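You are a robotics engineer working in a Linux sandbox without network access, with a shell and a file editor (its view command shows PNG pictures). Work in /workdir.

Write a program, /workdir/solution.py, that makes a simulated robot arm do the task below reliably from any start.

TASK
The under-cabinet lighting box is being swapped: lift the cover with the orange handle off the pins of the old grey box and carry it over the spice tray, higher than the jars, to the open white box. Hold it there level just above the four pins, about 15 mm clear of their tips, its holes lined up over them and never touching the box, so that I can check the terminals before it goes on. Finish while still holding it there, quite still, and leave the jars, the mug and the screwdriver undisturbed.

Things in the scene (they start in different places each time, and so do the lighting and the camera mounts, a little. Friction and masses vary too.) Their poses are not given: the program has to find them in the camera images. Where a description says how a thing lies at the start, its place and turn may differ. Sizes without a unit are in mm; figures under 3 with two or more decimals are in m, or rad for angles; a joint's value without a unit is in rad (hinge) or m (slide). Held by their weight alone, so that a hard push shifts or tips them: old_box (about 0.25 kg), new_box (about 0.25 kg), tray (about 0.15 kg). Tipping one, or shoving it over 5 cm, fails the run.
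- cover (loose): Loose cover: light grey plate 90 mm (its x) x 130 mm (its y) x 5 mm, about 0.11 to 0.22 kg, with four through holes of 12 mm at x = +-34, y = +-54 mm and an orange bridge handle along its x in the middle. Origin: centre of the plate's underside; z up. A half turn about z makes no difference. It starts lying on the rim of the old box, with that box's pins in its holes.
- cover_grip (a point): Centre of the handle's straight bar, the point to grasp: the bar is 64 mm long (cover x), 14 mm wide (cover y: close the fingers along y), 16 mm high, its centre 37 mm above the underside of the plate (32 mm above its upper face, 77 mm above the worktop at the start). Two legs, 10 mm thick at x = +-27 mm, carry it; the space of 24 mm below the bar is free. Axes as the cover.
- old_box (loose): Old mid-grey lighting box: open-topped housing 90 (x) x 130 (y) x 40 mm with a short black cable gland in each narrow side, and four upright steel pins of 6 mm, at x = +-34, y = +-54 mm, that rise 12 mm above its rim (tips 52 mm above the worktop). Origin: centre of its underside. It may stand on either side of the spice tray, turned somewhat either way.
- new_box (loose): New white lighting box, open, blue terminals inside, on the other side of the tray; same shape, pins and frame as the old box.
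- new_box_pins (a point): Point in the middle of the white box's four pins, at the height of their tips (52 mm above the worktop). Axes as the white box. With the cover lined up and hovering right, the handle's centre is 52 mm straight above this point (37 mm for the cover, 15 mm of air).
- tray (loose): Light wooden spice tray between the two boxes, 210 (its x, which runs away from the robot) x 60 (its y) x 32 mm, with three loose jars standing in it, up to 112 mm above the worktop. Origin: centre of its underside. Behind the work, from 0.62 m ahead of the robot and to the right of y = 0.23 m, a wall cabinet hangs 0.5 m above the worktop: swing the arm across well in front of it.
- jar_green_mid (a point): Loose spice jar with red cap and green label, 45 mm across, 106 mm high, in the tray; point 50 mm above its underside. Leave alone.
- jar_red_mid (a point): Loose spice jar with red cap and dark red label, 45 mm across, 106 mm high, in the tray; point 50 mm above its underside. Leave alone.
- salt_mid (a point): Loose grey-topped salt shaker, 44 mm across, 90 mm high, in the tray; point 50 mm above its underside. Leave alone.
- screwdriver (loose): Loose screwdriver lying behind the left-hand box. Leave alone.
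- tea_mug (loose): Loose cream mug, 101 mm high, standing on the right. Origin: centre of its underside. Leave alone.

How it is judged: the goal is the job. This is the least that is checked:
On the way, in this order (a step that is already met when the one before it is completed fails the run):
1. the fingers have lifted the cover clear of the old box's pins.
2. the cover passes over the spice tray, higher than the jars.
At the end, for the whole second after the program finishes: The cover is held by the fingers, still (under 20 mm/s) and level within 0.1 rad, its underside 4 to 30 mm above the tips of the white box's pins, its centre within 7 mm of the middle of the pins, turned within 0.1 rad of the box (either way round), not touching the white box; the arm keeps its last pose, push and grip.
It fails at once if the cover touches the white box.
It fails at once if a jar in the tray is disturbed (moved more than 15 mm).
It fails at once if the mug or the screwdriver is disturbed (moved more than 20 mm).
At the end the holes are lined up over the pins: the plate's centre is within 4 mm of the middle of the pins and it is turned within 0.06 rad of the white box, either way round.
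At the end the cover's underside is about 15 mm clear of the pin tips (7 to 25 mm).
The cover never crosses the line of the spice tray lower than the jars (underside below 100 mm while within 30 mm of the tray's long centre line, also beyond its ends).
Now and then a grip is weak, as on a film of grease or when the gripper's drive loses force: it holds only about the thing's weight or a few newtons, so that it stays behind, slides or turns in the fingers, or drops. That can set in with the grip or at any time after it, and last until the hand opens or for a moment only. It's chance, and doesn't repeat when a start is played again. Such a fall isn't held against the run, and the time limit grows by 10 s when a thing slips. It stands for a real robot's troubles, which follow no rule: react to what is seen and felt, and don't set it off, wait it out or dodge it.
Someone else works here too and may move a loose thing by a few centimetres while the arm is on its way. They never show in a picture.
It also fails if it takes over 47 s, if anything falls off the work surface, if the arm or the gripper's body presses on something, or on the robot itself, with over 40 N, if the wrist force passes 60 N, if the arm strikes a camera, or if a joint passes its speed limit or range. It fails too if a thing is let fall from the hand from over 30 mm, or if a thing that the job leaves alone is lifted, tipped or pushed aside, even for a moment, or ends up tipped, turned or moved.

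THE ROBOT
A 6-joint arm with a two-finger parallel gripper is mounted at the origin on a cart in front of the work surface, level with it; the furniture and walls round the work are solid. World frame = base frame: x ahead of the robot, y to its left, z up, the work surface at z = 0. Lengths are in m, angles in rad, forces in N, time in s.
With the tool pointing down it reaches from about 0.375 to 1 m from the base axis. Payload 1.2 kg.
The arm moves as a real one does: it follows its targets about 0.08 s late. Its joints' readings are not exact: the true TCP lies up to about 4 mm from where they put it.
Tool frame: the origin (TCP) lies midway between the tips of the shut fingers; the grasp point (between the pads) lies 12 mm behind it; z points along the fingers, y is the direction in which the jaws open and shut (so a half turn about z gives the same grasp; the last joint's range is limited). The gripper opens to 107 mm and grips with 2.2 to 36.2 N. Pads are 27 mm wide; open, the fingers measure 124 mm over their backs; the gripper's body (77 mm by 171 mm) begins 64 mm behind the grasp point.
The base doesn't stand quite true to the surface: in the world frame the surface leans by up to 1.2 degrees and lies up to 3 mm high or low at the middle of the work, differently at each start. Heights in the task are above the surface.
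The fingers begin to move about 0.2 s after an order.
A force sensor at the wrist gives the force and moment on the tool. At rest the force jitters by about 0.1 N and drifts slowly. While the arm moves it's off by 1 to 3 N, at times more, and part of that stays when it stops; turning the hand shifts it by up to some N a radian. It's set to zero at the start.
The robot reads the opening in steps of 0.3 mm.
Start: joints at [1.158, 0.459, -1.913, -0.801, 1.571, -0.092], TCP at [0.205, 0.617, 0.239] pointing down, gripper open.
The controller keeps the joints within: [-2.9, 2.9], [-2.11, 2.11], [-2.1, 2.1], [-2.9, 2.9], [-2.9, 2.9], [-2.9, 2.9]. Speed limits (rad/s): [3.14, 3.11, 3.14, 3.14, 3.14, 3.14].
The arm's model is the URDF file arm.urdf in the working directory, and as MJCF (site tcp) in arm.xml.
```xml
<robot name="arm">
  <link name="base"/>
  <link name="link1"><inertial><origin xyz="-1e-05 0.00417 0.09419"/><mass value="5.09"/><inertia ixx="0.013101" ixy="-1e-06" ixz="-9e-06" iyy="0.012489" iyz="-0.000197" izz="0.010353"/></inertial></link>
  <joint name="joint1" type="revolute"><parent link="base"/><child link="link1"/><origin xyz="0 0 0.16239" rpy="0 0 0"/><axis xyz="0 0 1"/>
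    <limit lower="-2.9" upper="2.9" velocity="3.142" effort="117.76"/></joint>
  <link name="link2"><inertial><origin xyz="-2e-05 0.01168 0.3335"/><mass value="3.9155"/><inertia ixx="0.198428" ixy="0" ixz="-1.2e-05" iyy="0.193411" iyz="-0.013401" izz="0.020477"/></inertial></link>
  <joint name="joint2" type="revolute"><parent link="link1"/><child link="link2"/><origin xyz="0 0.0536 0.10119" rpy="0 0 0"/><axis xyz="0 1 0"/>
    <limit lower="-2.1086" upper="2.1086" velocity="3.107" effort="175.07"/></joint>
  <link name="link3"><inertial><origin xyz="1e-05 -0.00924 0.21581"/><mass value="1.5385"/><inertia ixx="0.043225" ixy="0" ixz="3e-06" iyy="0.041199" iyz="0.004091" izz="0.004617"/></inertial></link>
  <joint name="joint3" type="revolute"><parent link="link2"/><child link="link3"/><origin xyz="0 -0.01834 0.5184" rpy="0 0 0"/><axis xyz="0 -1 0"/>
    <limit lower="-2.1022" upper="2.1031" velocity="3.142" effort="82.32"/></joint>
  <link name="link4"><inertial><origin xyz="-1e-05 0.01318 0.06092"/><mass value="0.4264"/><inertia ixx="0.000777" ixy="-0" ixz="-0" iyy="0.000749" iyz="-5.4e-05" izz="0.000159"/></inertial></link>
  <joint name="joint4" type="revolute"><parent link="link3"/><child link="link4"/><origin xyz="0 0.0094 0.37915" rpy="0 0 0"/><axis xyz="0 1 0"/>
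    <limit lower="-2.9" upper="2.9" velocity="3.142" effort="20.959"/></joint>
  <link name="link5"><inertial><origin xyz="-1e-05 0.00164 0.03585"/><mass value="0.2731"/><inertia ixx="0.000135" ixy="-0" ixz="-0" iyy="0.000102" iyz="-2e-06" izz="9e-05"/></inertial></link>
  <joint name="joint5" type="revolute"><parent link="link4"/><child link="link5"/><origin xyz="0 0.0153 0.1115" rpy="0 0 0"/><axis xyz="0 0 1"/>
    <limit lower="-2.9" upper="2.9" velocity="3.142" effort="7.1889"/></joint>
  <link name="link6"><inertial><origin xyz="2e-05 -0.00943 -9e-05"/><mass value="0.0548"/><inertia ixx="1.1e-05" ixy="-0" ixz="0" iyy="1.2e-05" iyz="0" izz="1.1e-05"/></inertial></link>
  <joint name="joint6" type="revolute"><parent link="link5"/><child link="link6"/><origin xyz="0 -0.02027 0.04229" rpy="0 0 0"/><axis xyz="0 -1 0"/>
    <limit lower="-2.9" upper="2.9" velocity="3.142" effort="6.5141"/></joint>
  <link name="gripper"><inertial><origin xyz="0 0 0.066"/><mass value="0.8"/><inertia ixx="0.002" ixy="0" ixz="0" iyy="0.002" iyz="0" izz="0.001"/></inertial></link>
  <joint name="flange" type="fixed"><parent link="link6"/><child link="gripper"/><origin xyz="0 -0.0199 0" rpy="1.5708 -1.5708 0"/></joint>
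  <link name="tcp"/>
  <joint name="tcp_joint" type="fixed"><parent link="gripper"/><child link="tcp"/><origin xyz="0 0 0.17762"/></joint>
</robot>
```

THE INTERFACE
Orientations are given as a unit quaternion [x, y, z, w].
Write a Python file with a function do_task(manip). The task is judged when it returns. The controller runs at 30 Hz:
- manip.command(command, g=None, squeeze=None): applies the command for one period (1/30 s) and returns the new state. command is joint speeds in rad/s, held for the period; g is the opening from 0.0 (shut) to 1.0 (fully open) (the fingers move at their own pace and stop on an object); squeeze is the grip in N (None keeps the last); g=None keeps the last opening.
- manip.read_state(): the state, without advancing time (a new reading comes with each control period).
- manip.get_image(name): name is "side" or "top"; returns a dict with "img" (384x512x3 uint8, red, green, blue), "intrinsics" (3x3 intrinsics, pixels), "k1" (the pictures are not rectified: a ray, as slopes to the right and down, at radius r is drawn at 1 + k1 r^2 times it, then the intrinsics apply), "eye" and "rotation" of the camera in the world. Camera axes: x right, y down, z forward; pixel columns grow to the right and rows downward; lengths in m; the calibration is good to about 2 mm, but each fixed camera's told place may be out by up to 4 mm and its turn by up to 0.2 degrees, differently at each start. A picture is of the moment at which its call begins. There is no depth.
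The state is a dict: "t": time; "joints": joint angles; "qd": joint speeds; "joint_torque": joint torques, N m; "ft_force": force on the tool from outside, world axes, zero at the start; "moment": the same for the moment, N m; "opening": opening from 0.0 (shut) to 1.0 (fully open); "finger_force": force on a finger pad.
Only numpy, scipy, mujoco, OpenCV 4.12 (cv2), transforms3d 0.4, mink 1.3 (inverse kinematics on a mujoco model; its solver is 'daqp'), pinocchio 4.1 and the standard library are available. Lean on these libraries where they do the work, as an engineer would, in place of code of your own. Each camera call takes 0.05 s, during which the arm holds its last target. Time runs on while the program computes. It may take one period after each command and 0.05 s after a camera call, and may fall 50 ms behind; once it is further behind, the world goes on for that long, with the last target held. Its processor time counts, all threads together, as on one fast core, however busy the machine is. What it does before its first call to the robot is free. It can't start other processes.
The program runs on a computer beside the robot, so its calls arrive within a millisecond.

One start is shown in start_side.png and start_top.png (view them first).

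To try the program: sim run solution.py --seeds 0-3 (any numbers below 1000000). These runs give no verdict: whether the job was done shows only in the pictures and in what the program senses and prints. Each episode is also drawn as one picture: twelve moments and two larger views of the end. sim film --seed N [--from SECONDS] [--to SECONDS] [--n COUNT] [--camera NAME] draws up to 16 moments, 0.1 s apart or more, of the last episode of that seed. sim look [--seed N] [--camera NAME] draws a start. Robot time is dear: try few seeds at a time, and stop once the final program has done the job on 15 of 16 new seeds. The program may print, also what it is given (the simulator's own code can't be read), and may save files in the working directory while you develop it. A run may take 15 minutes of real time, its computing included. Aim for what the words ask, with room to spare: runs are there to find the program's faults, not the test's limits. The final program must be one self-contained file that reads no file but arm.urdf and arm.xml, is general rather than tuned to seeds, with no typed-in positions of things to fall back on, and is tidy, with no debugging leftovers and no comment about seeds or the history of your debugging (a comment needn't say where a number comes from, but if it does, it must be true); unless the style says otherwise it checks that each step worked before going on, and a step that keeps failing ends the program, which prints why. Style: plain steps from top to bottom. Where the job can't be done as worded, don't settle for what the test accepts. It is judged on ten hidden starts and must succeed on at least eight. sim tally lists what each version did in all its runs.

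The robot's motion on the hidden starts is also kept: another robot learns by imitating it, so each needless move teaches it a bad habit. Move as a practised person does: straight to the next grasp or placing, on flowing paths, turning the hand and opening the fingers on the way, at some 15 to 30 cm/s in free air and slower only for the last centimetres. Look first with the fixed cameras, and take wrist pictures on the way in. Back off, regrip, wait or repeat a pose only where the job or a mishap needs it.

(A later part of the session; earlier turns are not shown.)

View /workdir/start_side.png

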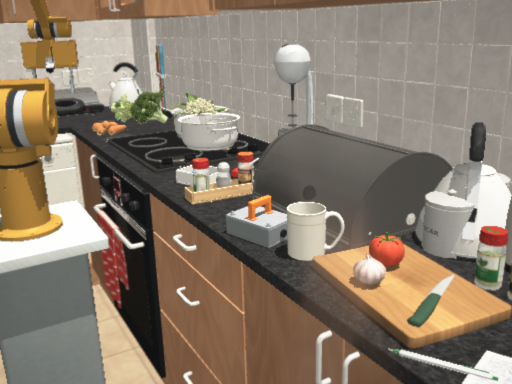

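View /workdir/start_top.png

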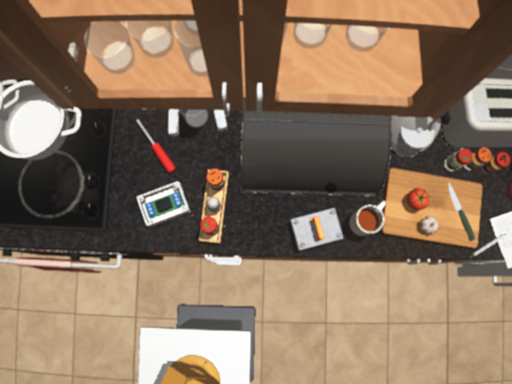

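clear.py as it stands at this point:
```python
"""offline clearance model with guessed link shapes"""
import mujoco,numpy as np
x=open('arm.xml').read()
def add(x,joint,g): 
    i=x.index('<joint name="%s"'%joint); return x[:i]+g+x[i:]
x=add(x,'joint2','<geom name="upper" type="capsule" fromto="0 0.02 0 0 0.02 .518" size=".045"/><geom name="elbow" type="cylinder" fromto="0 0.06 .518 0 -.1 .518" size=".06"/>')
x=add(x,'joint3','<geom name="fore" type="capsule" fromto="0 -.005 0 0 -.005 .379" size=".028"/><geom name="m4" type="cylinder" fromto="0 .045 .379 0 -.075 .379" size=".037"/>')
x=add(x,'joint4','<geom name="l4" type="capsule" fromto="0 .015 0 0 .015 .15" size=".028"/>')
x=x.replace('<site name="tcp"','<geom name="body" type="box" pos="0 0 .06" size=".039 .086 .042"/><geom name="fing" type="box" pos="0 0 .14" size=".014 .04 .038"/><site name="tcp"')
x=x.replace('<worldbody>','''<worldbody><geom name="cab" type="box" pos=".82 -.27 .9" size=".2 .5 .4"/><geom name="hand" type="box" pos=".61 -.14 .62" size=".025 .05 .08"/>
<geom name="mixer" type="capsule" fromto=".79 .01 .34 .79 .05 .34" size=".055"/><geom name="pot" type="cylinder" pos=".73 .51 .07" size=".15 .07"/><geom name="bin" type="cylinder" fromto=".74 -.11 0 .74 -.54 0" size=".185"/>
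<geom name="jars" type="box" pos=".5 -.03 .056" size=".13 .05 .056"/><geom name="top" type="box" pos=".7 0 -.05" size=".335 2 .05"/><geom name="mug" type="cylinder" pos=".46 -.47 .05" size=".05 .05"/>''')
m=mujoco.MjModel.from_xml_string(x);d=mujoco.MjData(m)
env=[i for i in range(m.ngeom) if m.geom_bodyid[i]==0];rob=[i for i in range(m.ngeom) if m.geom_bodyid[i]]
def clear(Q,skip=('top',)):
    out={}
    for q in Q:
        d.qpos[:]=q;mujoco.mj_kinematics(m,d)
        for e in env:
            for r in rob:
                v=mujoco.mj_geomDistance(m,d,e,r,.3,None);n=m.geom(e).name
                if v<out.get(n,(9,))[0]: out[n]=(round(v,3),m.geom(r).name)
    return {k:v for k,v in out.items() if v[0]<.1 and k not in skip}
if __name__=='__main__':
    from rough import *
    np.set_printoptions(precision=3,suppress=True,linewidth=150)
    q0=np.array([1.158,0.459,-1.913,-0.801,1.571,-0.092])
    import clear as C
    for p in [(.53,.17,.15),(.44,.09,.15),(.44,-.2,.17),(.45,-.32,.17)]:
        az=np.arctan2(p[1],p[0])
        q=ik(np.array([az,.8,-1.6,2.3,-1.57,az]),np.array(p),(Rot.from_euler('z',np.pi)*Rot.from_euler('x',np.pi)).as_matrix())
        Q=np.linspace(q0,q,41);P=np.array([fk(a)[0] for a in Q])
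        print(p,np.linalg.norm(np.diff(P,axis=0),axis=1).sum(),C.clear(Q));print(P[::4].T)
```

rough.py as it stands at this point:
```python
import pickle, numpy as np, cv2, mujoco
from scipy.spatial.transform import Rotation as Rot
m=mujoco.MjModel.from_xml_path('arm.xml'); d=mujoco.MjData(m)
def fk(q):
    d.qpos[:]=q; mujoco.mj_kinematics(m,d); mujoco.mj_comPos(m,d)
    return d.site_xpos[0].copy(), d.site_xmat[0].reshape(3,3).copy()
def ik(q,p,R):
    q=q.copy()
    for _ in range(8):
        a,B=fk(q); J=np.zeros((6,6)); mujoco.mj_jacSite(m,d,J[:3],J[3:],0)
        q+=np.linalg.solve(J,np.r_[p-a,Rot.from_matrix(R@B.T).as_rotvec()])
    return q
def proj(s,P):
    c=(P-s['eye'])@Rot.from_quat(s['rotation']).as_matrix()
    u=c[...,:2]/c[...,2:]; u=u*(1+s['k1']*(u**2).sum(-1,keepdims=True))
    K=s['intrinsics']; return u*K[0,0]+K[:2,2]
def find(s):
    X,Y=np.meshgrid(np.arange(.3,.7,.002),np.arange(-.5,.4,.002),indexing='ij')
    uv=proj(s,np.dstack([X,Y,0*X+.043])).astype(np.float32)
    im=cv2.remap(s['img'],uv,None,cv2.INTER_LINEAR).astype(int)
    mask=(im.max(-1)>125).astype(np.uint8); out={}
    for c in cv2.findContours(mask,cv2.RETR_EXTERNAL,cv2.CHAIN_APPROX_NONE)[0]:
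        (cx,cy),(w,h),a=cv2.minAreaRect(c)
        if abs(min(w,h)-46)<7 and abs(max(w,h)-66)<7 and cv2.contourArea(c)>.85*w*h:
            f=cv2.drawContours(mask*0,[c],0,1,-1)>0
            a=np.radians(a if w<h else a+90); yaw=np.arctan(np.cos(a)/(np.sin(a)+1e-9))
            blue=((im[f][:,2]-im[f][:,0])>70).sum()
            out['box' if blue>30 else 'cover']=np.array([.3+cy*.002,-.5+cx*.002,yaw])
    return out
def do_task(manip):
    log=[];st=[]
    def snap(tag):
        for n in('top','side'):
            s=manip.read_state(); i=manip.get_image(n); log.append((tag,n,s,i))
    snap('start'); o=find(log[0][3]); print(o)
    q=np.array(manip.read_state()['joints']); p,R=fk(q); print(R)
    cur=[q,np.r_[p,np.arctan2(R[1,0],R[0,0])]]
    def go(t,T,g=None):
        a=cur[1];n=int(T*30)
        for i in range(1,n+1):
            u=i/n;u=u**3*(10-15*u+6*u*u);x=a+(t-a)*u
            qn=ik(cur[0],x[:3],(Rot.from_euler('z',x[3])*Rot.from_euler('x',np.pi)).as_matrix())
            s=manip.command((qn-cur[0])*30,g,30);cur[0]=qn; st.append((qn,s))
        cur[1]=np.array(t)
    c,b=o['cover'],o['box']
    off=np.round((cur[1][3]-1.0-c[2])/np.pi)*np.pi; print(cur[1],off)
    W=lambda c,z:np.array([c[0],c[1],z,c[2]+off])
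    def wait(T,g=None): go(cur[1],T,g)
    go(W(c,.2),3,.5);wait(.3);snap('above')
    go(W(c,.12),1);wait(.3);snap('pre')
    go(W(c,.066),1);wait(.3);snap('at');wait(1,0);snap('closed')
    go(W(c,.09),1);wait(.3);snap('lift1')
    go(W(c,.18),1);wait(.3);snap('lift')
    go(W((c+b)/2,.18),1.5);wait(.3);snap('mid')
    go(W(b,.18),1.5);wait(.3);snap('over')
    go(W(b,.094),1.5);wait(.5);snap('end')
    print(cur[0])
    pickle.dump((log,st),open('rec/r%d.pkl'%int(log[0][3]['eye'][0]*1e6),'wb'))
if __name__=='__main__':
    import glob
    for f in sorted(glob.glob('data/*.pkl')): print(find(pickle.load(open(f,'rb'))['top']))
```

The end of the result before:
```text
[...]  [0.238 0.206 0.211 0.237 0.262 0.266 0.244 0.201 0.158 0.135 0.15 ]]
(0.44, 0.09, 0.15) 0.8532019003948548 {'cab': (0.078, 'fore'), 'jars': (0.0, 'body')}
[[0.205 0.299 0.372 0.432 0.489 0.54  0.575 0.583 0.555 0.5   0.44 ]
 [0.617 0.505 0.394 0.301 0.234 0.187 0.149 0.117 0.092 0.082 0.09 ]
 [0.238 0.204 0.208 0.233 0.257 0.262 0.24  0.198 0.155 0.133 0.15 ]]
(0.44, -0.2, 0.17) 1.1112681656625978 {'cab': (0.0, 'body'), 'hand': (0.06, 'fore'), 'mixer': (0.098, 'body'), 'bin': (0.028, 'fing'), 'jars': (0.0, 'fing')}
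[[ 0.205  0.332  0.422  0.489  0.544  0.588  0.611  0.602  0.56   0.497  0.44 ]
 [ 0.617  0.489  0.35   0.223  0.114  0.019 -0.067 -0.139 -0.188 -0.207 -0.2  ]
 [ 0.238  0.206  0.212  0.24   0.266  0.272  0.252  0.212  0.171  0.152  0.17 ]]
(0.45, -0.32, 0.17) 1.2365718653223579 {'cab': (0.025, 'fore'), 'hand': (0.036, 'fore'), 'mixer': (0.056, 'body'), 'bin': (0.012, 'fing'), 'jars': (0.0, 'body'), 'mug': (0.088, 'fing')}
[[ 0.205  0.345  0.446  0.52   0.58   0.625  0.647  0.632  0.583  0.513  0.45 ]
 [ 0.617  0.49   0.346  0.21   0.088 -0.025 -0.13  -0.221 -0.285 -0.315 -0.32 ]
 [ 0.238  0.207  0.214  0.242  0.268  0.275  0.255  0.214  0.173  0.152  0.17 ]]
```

```bash
cd /workdir; cat > arm0.py <<'E'
from collections import deque
import mink, mujoco, numpy as np
from scipy.interpolate import BPoly, CubicSpline
from scipy.spatial.transform import Rotation, Slerp
DT=1/30
UP=np.array([0,0,1.])
class Failure(Exception): pass
def pose(p, R=None):
    T=np.eye(4); T[:3,3]=p
    if R is not None: T[:3,:3]=R.as_matrix()
    return T
def smoothstep(s):
    s=np.clip(s,0,1); return s*s*(3-2*s)
def bezier(*points):
    curve = BPoly(np.array(points)[:, None], [0, 1])(np.linspace(0, 1, 200))
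    return curve
def resample(curve, step=0.012):
    s=np.r_[0,np.cumsum(np.linalg.norm(np.diff(curve,axis=0),axis=1))]
    at=np.linspace(0,s[-1],max(int(s[-1]/step),4)+1)
    return np.column_stack([np.interp(at,s,c) for c in curve.T])
class Kin:
    def __init__(self):
        self.model=mujoco.MjModel.from_xml_path('arm.xml')
        self.config=mink.Configuration(self.model)
        self.full=mink.FrameTask('tcp','site',1.0,0.3)
        self.point=mink.FrameTask('tcp','site',1.0,0.0)
        self.wrist=mink.PostureTask(self.model,[0,0,0,1,1,1])
        self.limits=[mink.ConfigurationLimit(self.model,min_distance_from_limits=0.02)]
    def fk(self,q):
        self.config.update(q); return self.config.get_transform_frame_to_world('tcp','site').as_matrix()
    def solve(self,q,tasks):
        self.config.update(q)
        for _ in range(40):
            v=mink.solve_ik(self.config,tasks,1.0,'daqp',1e-6,limits=self.limits)
            self.config.integrate_inplace(v,1.0)
            if np.abs(v).max()<3e-3: break
        if np.linalg.norm(tasks[0].compute_error(self.config)[:3])>1e-3: raise Failure('reach')
        return self.config.q
    def ik(self,q,T):
        self.full.set_target(mink.SE3.from_matrix(T)); return self.solve(q,[self.full])
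    def ik_point(self,q,p):
        T=self.fk(q);T[:3,3]=p
        self.point.set_target(mink.SE3.from_matrix(T)); self.wrist.set_target(q); return self.solve(q,[self.point,self.wrist])
def down(yaw): return Rotation.from_euler('xz',[np.pi,yaw+np.pi])
def flip_path(K,q0,p,yaw):
    az=np.arctan2(p[1],p[0]); q1=K.ik(np.array([az,.9,-1.5,2.3,-np.pi/2,az]),pose(p,down(yaw)))
    p0=K.fk(q0)[:3,3]
    P=resample(bezier(p0,[.40,.40,.25],[p[0],p[1]+.08,.22],p+[0,0,.1],p))
    L=np.linspace(0,np.linalg.norm(np.diff(P,axis=0),axis=1).sum(),len(P))
    w=smoothstep(L/min(L[-1]-.03,.66))
    Q=[q0]
    for a,s in zip(P[1:],w[1:]):
        Q.append(K.ik_point(np.r_[Q[-1][:3],q0[3:]+s*(q1-q0)[3:]],a))
    return np.array(Q),P
if __name__=='__main__':
    import clear as C,time
    np.set_printoptions(precision=3,suppress=True,linewidth=150)
    K=Kin();q0=np.array([1.158,0.459,-1.913,-0.801,1.571,-0.092])
    for p in [(.56,.17,.115),(.44,.17,.115),(.44,.08,.115),(.53,.08,.115),(.43,-.19,.115),(.48,-.19,.115),(.46,-.34,.115)]:
      for yaw in(-.55,.55):
        t=time.time();Q,P=flip_path(K,q0,np.array(p),yaw);t=time.time()-t
        print(p,yaw,len(Q),'%.3f'%t,'q3',Q[:,2].min().round(2),'dq/ds',np.abs(np.diff(Q,axis=0)).max(0)/.012,C.clear(Q))
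E
python arm0.py
```

```text
(0.56, 0.17, 0.115) -0.55 53 0.013 q3 -1.93 dq/ds [3.776 2.161 3.23  8.367 7.927 2.104] {'cab': (0.005, 'm4'), 'mixer': (0.008, 'm4'), 'jars': (0.097, 'body')}
(0.56, 0.17, 0.115) 0.55 53 0.011 q3 -1.93 dq/ds [3.776 2.161 3.23  8.367 7.927 0.671] {'cab': (0.005, 'm4'), 'mixer': (0.008, 'm4'), 'jars': (0.097, 'body')}
(0.44, 0.17, 0.115) -0.55 48 0.010 q3 -1.94 dq/ds [4.403 2.447 2.185 8.638 8.815 2.478] {'cab': (0.0, 'body'), 'jars': (0.097, 'body')}
(0.44, 0.17, 0.115) 0.55 48 0.010 q3 -1.94 dq/ds [4.403 2.447 2.185 8.638 8.815 0.608] {'cab': (0.053, 'm4'), 'jars': (0.097, 'body')}
(0.44, 0.08, 0.115) -0.55 55 0.011 q3 -2.02 dq/ds [4.376 2.39  2.101 7.356 7.622 1.668] {'cab': (0.057, 'm4'), 'jars': (0.019, 'fing')}
(0.44, 0.08, 0.115) 0.55 55 0.012 q3 -2.02 dq/ds [4.376 2.39  2.101 7.356 7.622 1.001] {'cab': (0.057, 'm4'), 'bin': (0.0, 'fing'), 'jars': (0.019, 'fing')}
(0.53, 0.08, 0.115) -0.55 58 0.011 q3 -1.94 dq/ds [3.89  2.086 2.546 7.354 7.202 1.558] {'cab': (0.012, 'm4'), 'mixer': (0.012, 'm4'), 'jars': (0.019, 'fing')}
(0.53, 0.08, 0.115) 0.55 58 0.012 q3 -1.94 dq/ds [3.89  2.086 2.546 7.354 7.202 0.964] {'cab': (0.012, 'm4'), 'mixer': (0.012, 'm4'), 'jars': (0.0, 'body')}
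Traceback (most recent call last):
  File "/workdir/arm0.py", line 61, in <module>
    t=time.time();Q,P=flip_path(K,q0,np.array(p),yaw);t=time.time()-t
                      ~~~~~~~~~^^^^^^^^^^^^^^^^^^^^^^
  File "/workdir/arm0.py", line 53, in flip_path
    Q.append(K.ik_point(np.r_[Q[-1][:3],q0[3:]+s*(q1-q0)[3:]],a))
             ~~~~~~~~~~^^^^^^^^^^^^^^^^^^^^^^^^^^^^^^^^^^^^^^^^^
  File "/workdir/arm0.py", line 43, in ik_point
    self.point.set_target(mink.SE3.from_matrix(T)); self.wrist.set_target(q); return self.solve(q,[self.point,self.wrist])
                                                                                     ~~~~~~~~~~^^^^^^^^^^^^^^^^^^^^^^^^^^^
  File "/workdir/arm0.py", line 37, in solve
    if np.linalg.norm(tasks[0].compute_error(self.config)[:3])>1e-3: raise Failure('reach')
                                                                     ^^^^^^^^^^^^^^^^^^^^^^
Failure: reach
```

```bash
cd /workdir; sed -i 's/<geom name="body" type="box" pos="0 0 .06" size=".039 .086 .042"\/><geom name="fing" type="box" pos="0 0 .14" size=".014 .04 .038"\/>/<geom name="body" type="capsule" fromto="0 -.065 .068 0 .065 .068" size=".046"\/><geom name="fing" type="capsule" fromto="0 .027 .11 0 .027 .168" size=".016"\/><geom name="fing2" type="capsule" fromto="0 -.027 .11 0 -.027 .168" size=".016"\/>/' clear.py
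cat > t1.py <<'E'
from arm0 import *
import clear as C
np.set_printoptions(precision=3,suppress=True,linewidth=150)
def flip_path(K,q0,p,yaw):
    az=np.arctan2(p[1],p[0]); q1=K.ik(np.array([az,.9,-1.5,2.3,-np.pi/2,az]),pose(p,down(yaw)))
    p0=K.fk(q0)[:3,3]
    P=resample(bezier(p0,[.36,.52,.21],[.42,.30,.19],[.42,p[1]+.03,.19],p+[0,0,.06],p))
    L=np.linspace(0,np.linalg.norm(np.diff(P,axis=0),axis=1).sum(),len(P))
    w=smoothstep(L/min(L[-1]-.06,.56))
    Q=[q0]
    for a,s in zip(P[1:],w[1:]):
        if s<1: Q.append(K.ik_point(np.r_[Q[-1][:3],q0[3:]+s*(q1-q0)[3:]],a))
        else: Q.append(K.ik_point(np.r_[Q[-1][:3],q1[3:]],a))
    return np.array(Q),P
K=Kin();q0=np.array([1.158,0.459,-1.913,-0.801,1.571,-0.092])
for p in [(.56,.17,.115),(.44,.17,.115),(.44,.09,.115),(.53,.09,.115),(.43,-.19,.115),(.48,-.19,.115),(.46,-.34,.115)]:
  for yaw in(-.55,.55):
    try:Q,P=flip_path(K,q0,np.array(p),yaw)
    except Failure: print(p,'fail');continue
    print(p,yaw,len(Q),'q3',Q[:,2].min().round(2),'dq/ds',np.abs(np.diff(Q,axis=0)).max()/.012,C.clear(Q))
E
python t1.py
```

```text
(0.56, 0.17, 0.115) -0.55 52 q3 -1.92 dq/ds 9.003118206048034 {'cab': (0.036, 'fore'), 'mixer': (0.008, 'm4')}
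(0.56, 0.17, 0.115) 0.55 52 q3 -1.92 dq/ds 9.003127997594191 {'cab': (0.036, 'fore'), 'mixer': (0.008, 'm4')}
(0.44, 0.17, 0.115) -0.55 47 q3 -1.92 dq/ds 9.562987725361895 {'cab': (0.062, 'm4')}
(0.44, 0.17, 0.115) 0.55 47 q3 -1.92 dq/ds 9.562991305032257 {'cab': (0.062, 'm4')}
(0.44, 0.09, 0.115) -0.55 53 q3 -1.97 dq/ds 8.50758945367085 {'cab': (0.065, 'm4'), 'mixer': (0.098, 'm4'), 'jars': (0.033, 'fing2')}
(0.44, 0.09, 0.115) 0.55 53 q3 -1.97 dq/ds 8.50759013055446 {'cab': (0.065, 'm4'), 'mixer': (0.098, 'm4'), 'jars': (0.033, 'fing2')}
(0.53, 0.09, 0.115) -0.55 56 q3 -1.92 dq/ds 8.636575806732216 {'cab': (0.042, 'fore'), 'mixer': (0.01, 'm4'), 'jars': (0.033, 'fing2')}
(0.53, 0.09, 0.115) 0.55 56 q3 -1.92 dq/ds 8.63658162851913 {'cab': (0.042, 'fore'), 'mixer': (0.01, 'm4'), 'jars': (0.033, 'fing2')}
(0.43, -0.19, 0.115) -0.55 75 q3 -1.99 dq/ds 8.47394911023712 {'cab': (0.066, 'm4'), 'hand': (0.087, 'fore'), 'jars': (0.052, 'fing')}
(0.43, -0.19, 0.115) 0.55 75 q3 -1.99 dq/ds 8.473944507326136 {'cab': (0.066, 'm4'), 'hand': (0.087, 'fore'), 'jars': (0.051, 'fing')}
(0.48, -0.19, 0.115) -0.55 76 q3 -1.97 dq/ds 8.502303434953987 {'cab': (0.061, 'm4'), 'hand': (0.072, 'fore'), 'bin': (0.075, 'fing'), 'jars': (0.052, 'fing')}
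(0.48, -0.19, 0.115) 0.55 76 q3 -1.97 dq/ds 8.502310044251189 {'cab': (0.061, 'm4'), 'hand': (0.072, 'fore'), 'bin': (0.075, 'fing2'), 'jars': (0.052, 'fing')}
(0.46, -0.34, 0.115) -0.55 87 q3 -1.95 dq/ds 8.888617762395892 {'cab': (0.068, 'm4'), 'hand': (0.076, 'fore'), 'bin': (0.093, 'fing'), 'jars': (0.064, 'fing'), 'mug': (0.047, 'fing2')}
(0.46, -0.34, 0.115) 0.55 87 q3 -1.95 dq/ds 8.888625085022408 {'cab': (0.068, 'm4'), 'hand': (0.076, 'fore'), 'bin': (0.093, 'fing2'), 'jars': (0.062, 'fing2'), 'mug': (0.047, 'fing2')}
```

```bash
cd /workdir; sed -i 's/fromto=".79 .01 .34 .79 .05 .34"/fromto=".79 .02 .34 .83 .02 .34"/' clear.py; cat > rough2.py <<'E'
import sys; sys.path.insert(0,'/workdir')
import pickle
E
sed -n '1,/^def flip_path/p' arm0.py | head -n -1 >> rough2.py; echo "import cv2; Rot=Rotation" >> rough2.py; sed -n '/^def proj/,/^def do_task/p' rough.py | head -n -1 >> rough2.py; sed -n '/^def flip_path/,/return np.array(Q),P/p' t1.py >> rough2.py
cat >> rough2.py <<'E'
def do_task(manip):
    log=[];st=[];K=Kin()
    def snap(tag):
        for n in('top','side'):
            s=manip.read_state(); i=manip.get_image(n); log.append((tag,n,s,i))
    snap('start'); o=find(log[0][3]); print(o)
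    cur=[np.array(manip.read_state()['joints'])]
    def run(Q,T,g=None):
        S=CubicSpline(np.linspace(0,1,len(Q)),Q);n=int(T*30)
        for i in range(1,n+1):
            qn=S(smoothstep(i/n)); s=manip.command((qn-cur[0])*30,g,30);cur[0]=qn; st.append((qn,s))
    def go(c,z,T,g=None):
        run(np.array([cur[0],K.ik(cur[0],pose([c[0],c[1],z],down(c[2])))]),T,g)
    def wait(T,g=None): run(np.array([cur[0]]*2),T,g)
    c,b=o['cover'],o['box']
    Q,P=flip_path(K,cur[0],np.r_[c[:2],.115],c[2]); run(Q,len(Q)*.012/.15,.45); go(c,.115,.3);wait(.2);snap('pre')
    go(c,.063,.8);wait(.2);snap('at');wait(1,0);snap('closed')
    go(c,.095,.6);wait(.2);snap('lift1')
    m=(c+b)/2;m[0]=min(m[0],.47); c2=c.copy();c2[0]=min(c[0],.5); b2=b.copy();b2[0]=min(b[0],.5)
    go(c2,.16,.8);wait(.2);snap('lift')
    go(m,.165,1.);snap('midmoving');wait(.3);snap('mid')
    go(b2,.16,1.);wait(.2);snap('over')
    go(b,.115,.6);wait(.2);snap('low')
    go(b,.091,.6);wait(.4);snap('end')
    pickle.dump((log,st),open('rec/r%d.pkl'%int(log[0][3]['eye'][0]*1e6),'wb'))
E
rm rec/*; sim run rough2.py --seeds 0-1; ls rec
```

```text
seed 0: ran (17.07 s)
  peaks (forces smoothed over 0.04 s; joint_speed as a share of its limit): {'wrist_N': 1.76, 'joint_speed': 0.56}
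  printed:
    {'box': array([0.4967354 , 0.11508307, 0.33929258]), 'cover': array([ 0.46184396, -0.19867493,  0.44751999])}
seed 1: ran (15.4 s)
  peaks (forces smoothed over 0.04 s; joint_speed as a share of its limit): {'wrist_N': 2.19, 'joint_speed': 0.59}
  printed:
    {'cover': array([0.49277357, 0.08520758, 0.50709849]), 'box': array([ 0.44410641, -0.22056342, -0.07393903])}
seed 0 drawn, picture: /workdir/pics/film_16_0.png
seed 1 drawn, picture: /workdir/pics/film_16_1.png
2 run
r315706.pkl
r340095.pkl
```

```bash
cd /workdir; cat > vis3.py <<'E'
import pickle,sys,cv2,numpy as np
for k,f in enumerate(sys.argv[1:]):
    log,st=pickle.load(open(f,'rb'));L=[]
    for tag,n,s,i in log:
        if tag in('start','midmoving','closed'):continue
        im=i['img'][135:275,110:350] if n=='top' else i['img'][110:250,110:350]
        im=cv2.resize(im,None,fx=2,fy=2,interpolation=cv2.INTER_CUBIC);cv2.putText(im,tag,(5,20),0,.7,(255,255,0),2);L.append(im)
    cv2.imwrite(f'pics/v{k}.png',np.vstack([np.hstack(L[i:i+4]) for i in range(0,16,4)])[...,::-1])
    for tag,n,s,i in log[::2]: print(tag,round(s['t'],2),s['ft_force'].round(2),s['moment'].round(3),round(s['opening'],4),round(s['finger_force'],2))
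    print('track',(st[-1][0]-st[-1][1]['joints']).round(4))
E
python vis3.py rec/*
```

View /workdir/pics/v0.png

View /workdir/pics/v1.png

View /workdir/pics/film_16_0.png

```text
start 0.0 [0. 0. 0.] [-0.    -0.001  0.   ] 1.0011 0.0
pre 6.67 [-4.63 -7.   -0.07] [-0.248  0.17  -0.053] 0.449 0.0
at 7.77 [-4.52 -6.83  0.06] [-0.262  0.163 -0.049] 0.449 0.0
closed 8.87 [-4.62 -6.75 -0.07] [-0.18   0.193 -0.062] 0.1294 30.0
lift1 9.77 [-4.91 -6.87 -1.11] [-0.257  0.171 -0.056] 0.1294 29.99
lift 10.87 [-4.65 -6.96 -1.18] [-0.256  0.172 -0.048] 0.1294 29.99
midmoving 11.97 [-4.7  -6.1  -1.48] [-0.176  0.194 -0.062] 0.1294 29.99
mid 12.37 [-4.62 -6.71 -1.23] [-0.239  0.174 -0.052] 0.1294 29.99
over 13.67 [-4.75 -6.53 -1.22] [-0.238  0.178 -0.047] 0.1294 29.99
low 14.57 [-4.83 -6.69 -0.83] [-0.243  0.167 -0.045] 0.1294 29.99
end 15.67 [-4.78 -6.54 -1.2 ] [-0.23   0.183 -0.046] 0.1294 29.99
track [-0.     -0.0006 -0.0003  0.0005  0.      0.    ]
start 0.0 [0. 0. 0.] [0.009 0.006 0.003] 1.0011 0.0
pre 5.0 [-1.63  5.32  0.06] [ 0.008  0.022 -0.101] 0.449 0.0
at 6.1 [-1.76  5.67  0.32] [ 0.006  0.027 -0.093] 0.449 0.0
closed 7.2 [-1.66  5.14 -0.04] [-0.034  0.041 -0.094] 0.1294 29.98
lift1 8.1 [-1.58  5.41 -1.45] [ 0.003  0.036 -0.087] 0.1294 29.98
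lift 9.2 [-1.42  5.6  -1.69] [-0.003  0.012 -0.097] 0.1294 29.98
midmoving 10.3 [ 0.01  3.97 -1.37] [-0.073  0.048 -0.079] 0.1294 29.98
mid 10.7 [-0.57  5.36 -1.39] [ 0.009  0.021 -0.085] 0.1294 29.98
over 12.0 [ 0.45  4.41 -1.8 ] [ 0.012  0.023 -0.072] 0.1294 29.98
low 12.9 [ 0.4   5.04 -1.41] [ 0.008  0.03  -0.085] 0.1294 29.98
end 14.0 [ 0.23  4.86 -1.49] [ 0.002  0.03  -0.081] 0.1294 29.98
track [ 0.0001 -0.0005 -0.0003  0.0005  0.      0.    ]
```

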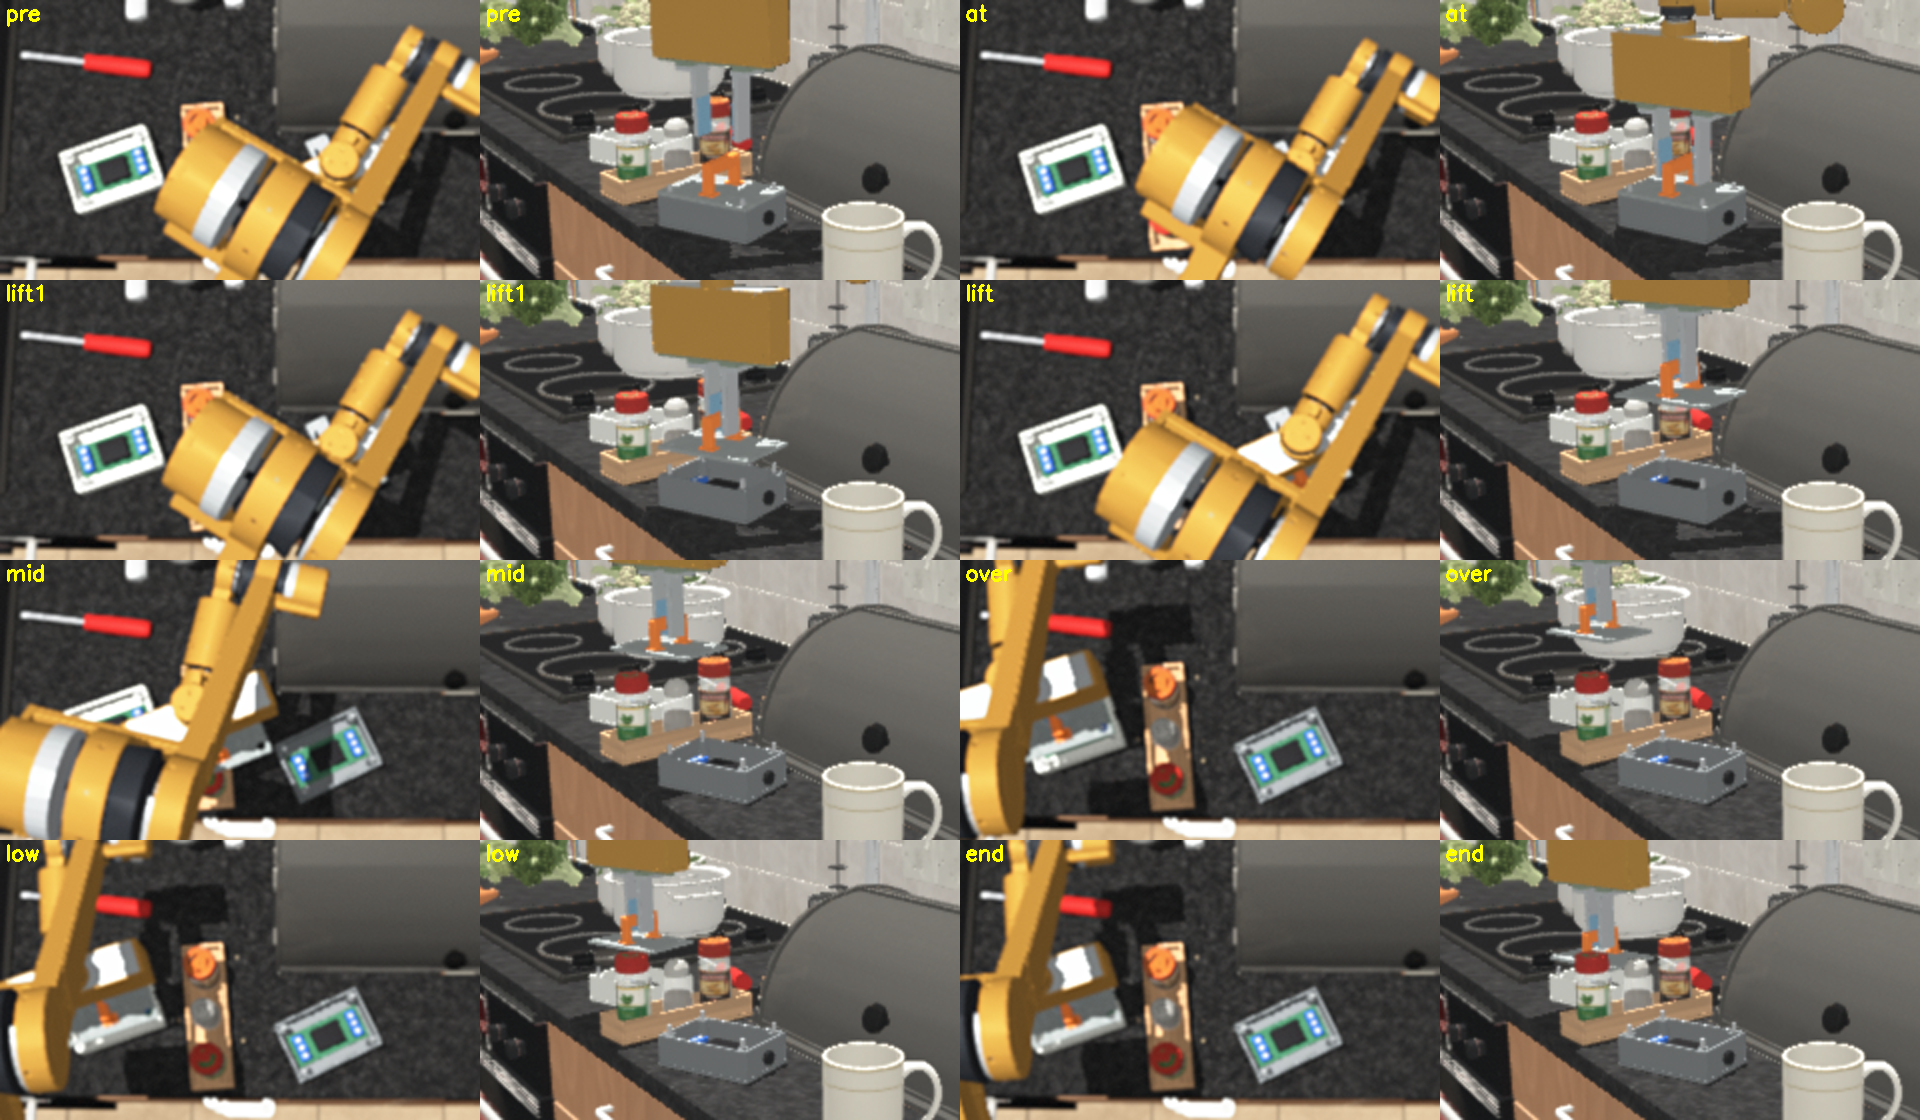

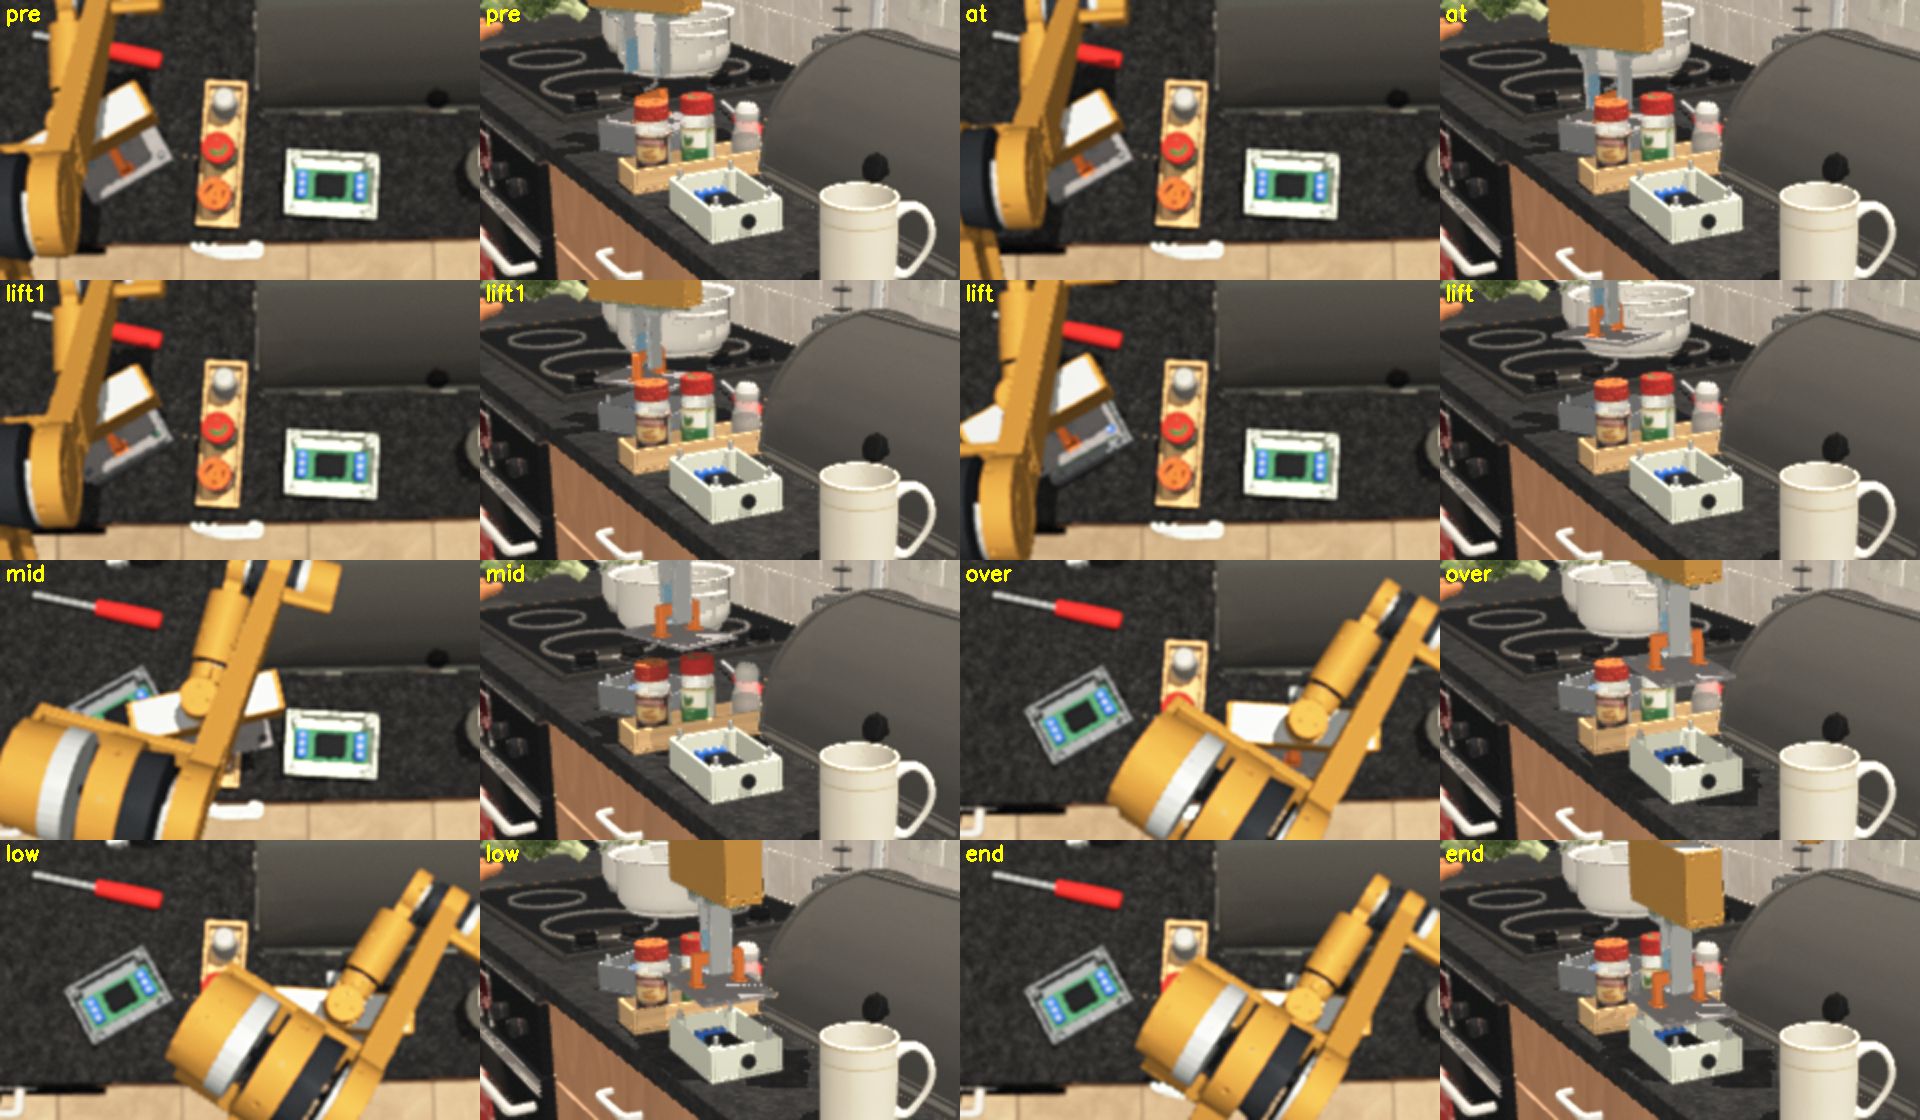

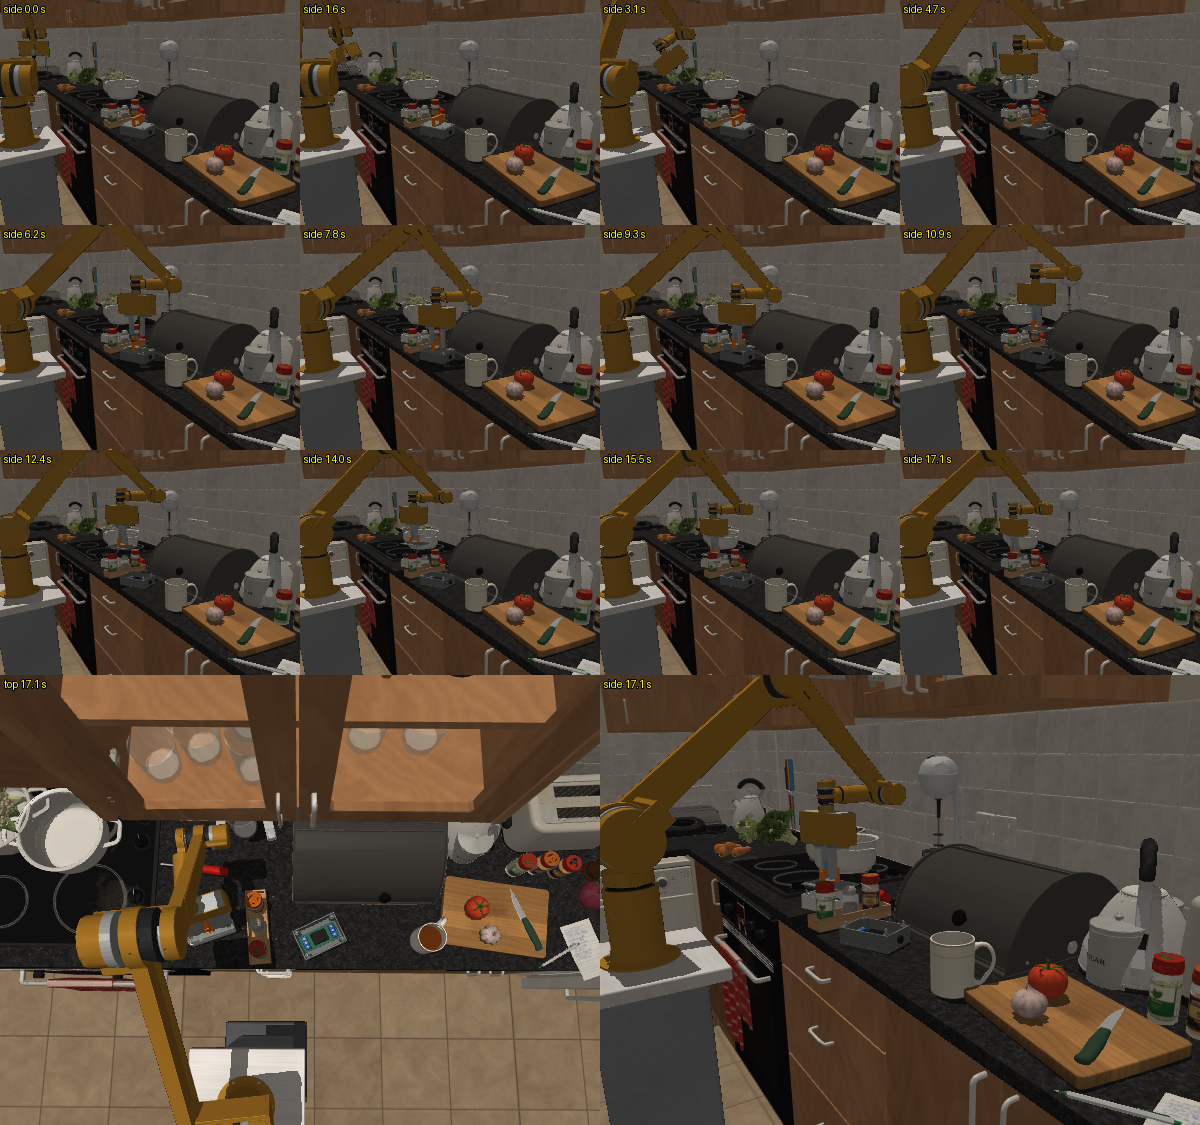

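```bash
cd /workdir; cat > vis4.py <<'E'
from rough import *
import glob,itertools
L=[]
def cub(lo,hi):
    C=np.array(list(itertools.product(*zip(lo,hi))))
    return [(C[i],C[j]) for i in range(8) for j in range(i) if bin(i^j).count('1')==1]
for f,tags,cam in (('rec/r315706.pkl',('lift','mid','end'),'top'),('rec/r340095.pkl',('pre','mid','over'),'top'),('rec/r340095.pkl',('mid','over','end'),'side')):
    log,_=pickle.load(open(f,'rb'));row=[]
    for tag,n,s,i in log:
        if n==cam and tag in tags:
            p,R=fk(s['joints']);c=proj(i,p+R@[0,0,-.1 if cam=='top' else -.055]).astype(int);h=52;S=6
            im=cv2.resize(i['img'][c[1]-h:c[1]+h,c[0]-h:c[0]+h],None,fx=S,fy=S,interpolation=cv2.INTER_CUBIC)
            for a,b in cub((-.0385,-.0855,-.15),(.0385,.0855,-.076)):
                for e in(a,b):
                    u=(proj(i,p+R@e)-c+h+.5)*S; cv2.circle(im,tuple(u.astype(int)),2,(0,255,255),-1)
            row.append(im)
    L.append(np.hstack(row))
cv2.imwrite('pics/z.png',np.vstack(L)[...,::-1])
E
python vis4.py
```

View /workdir/pics/z.png

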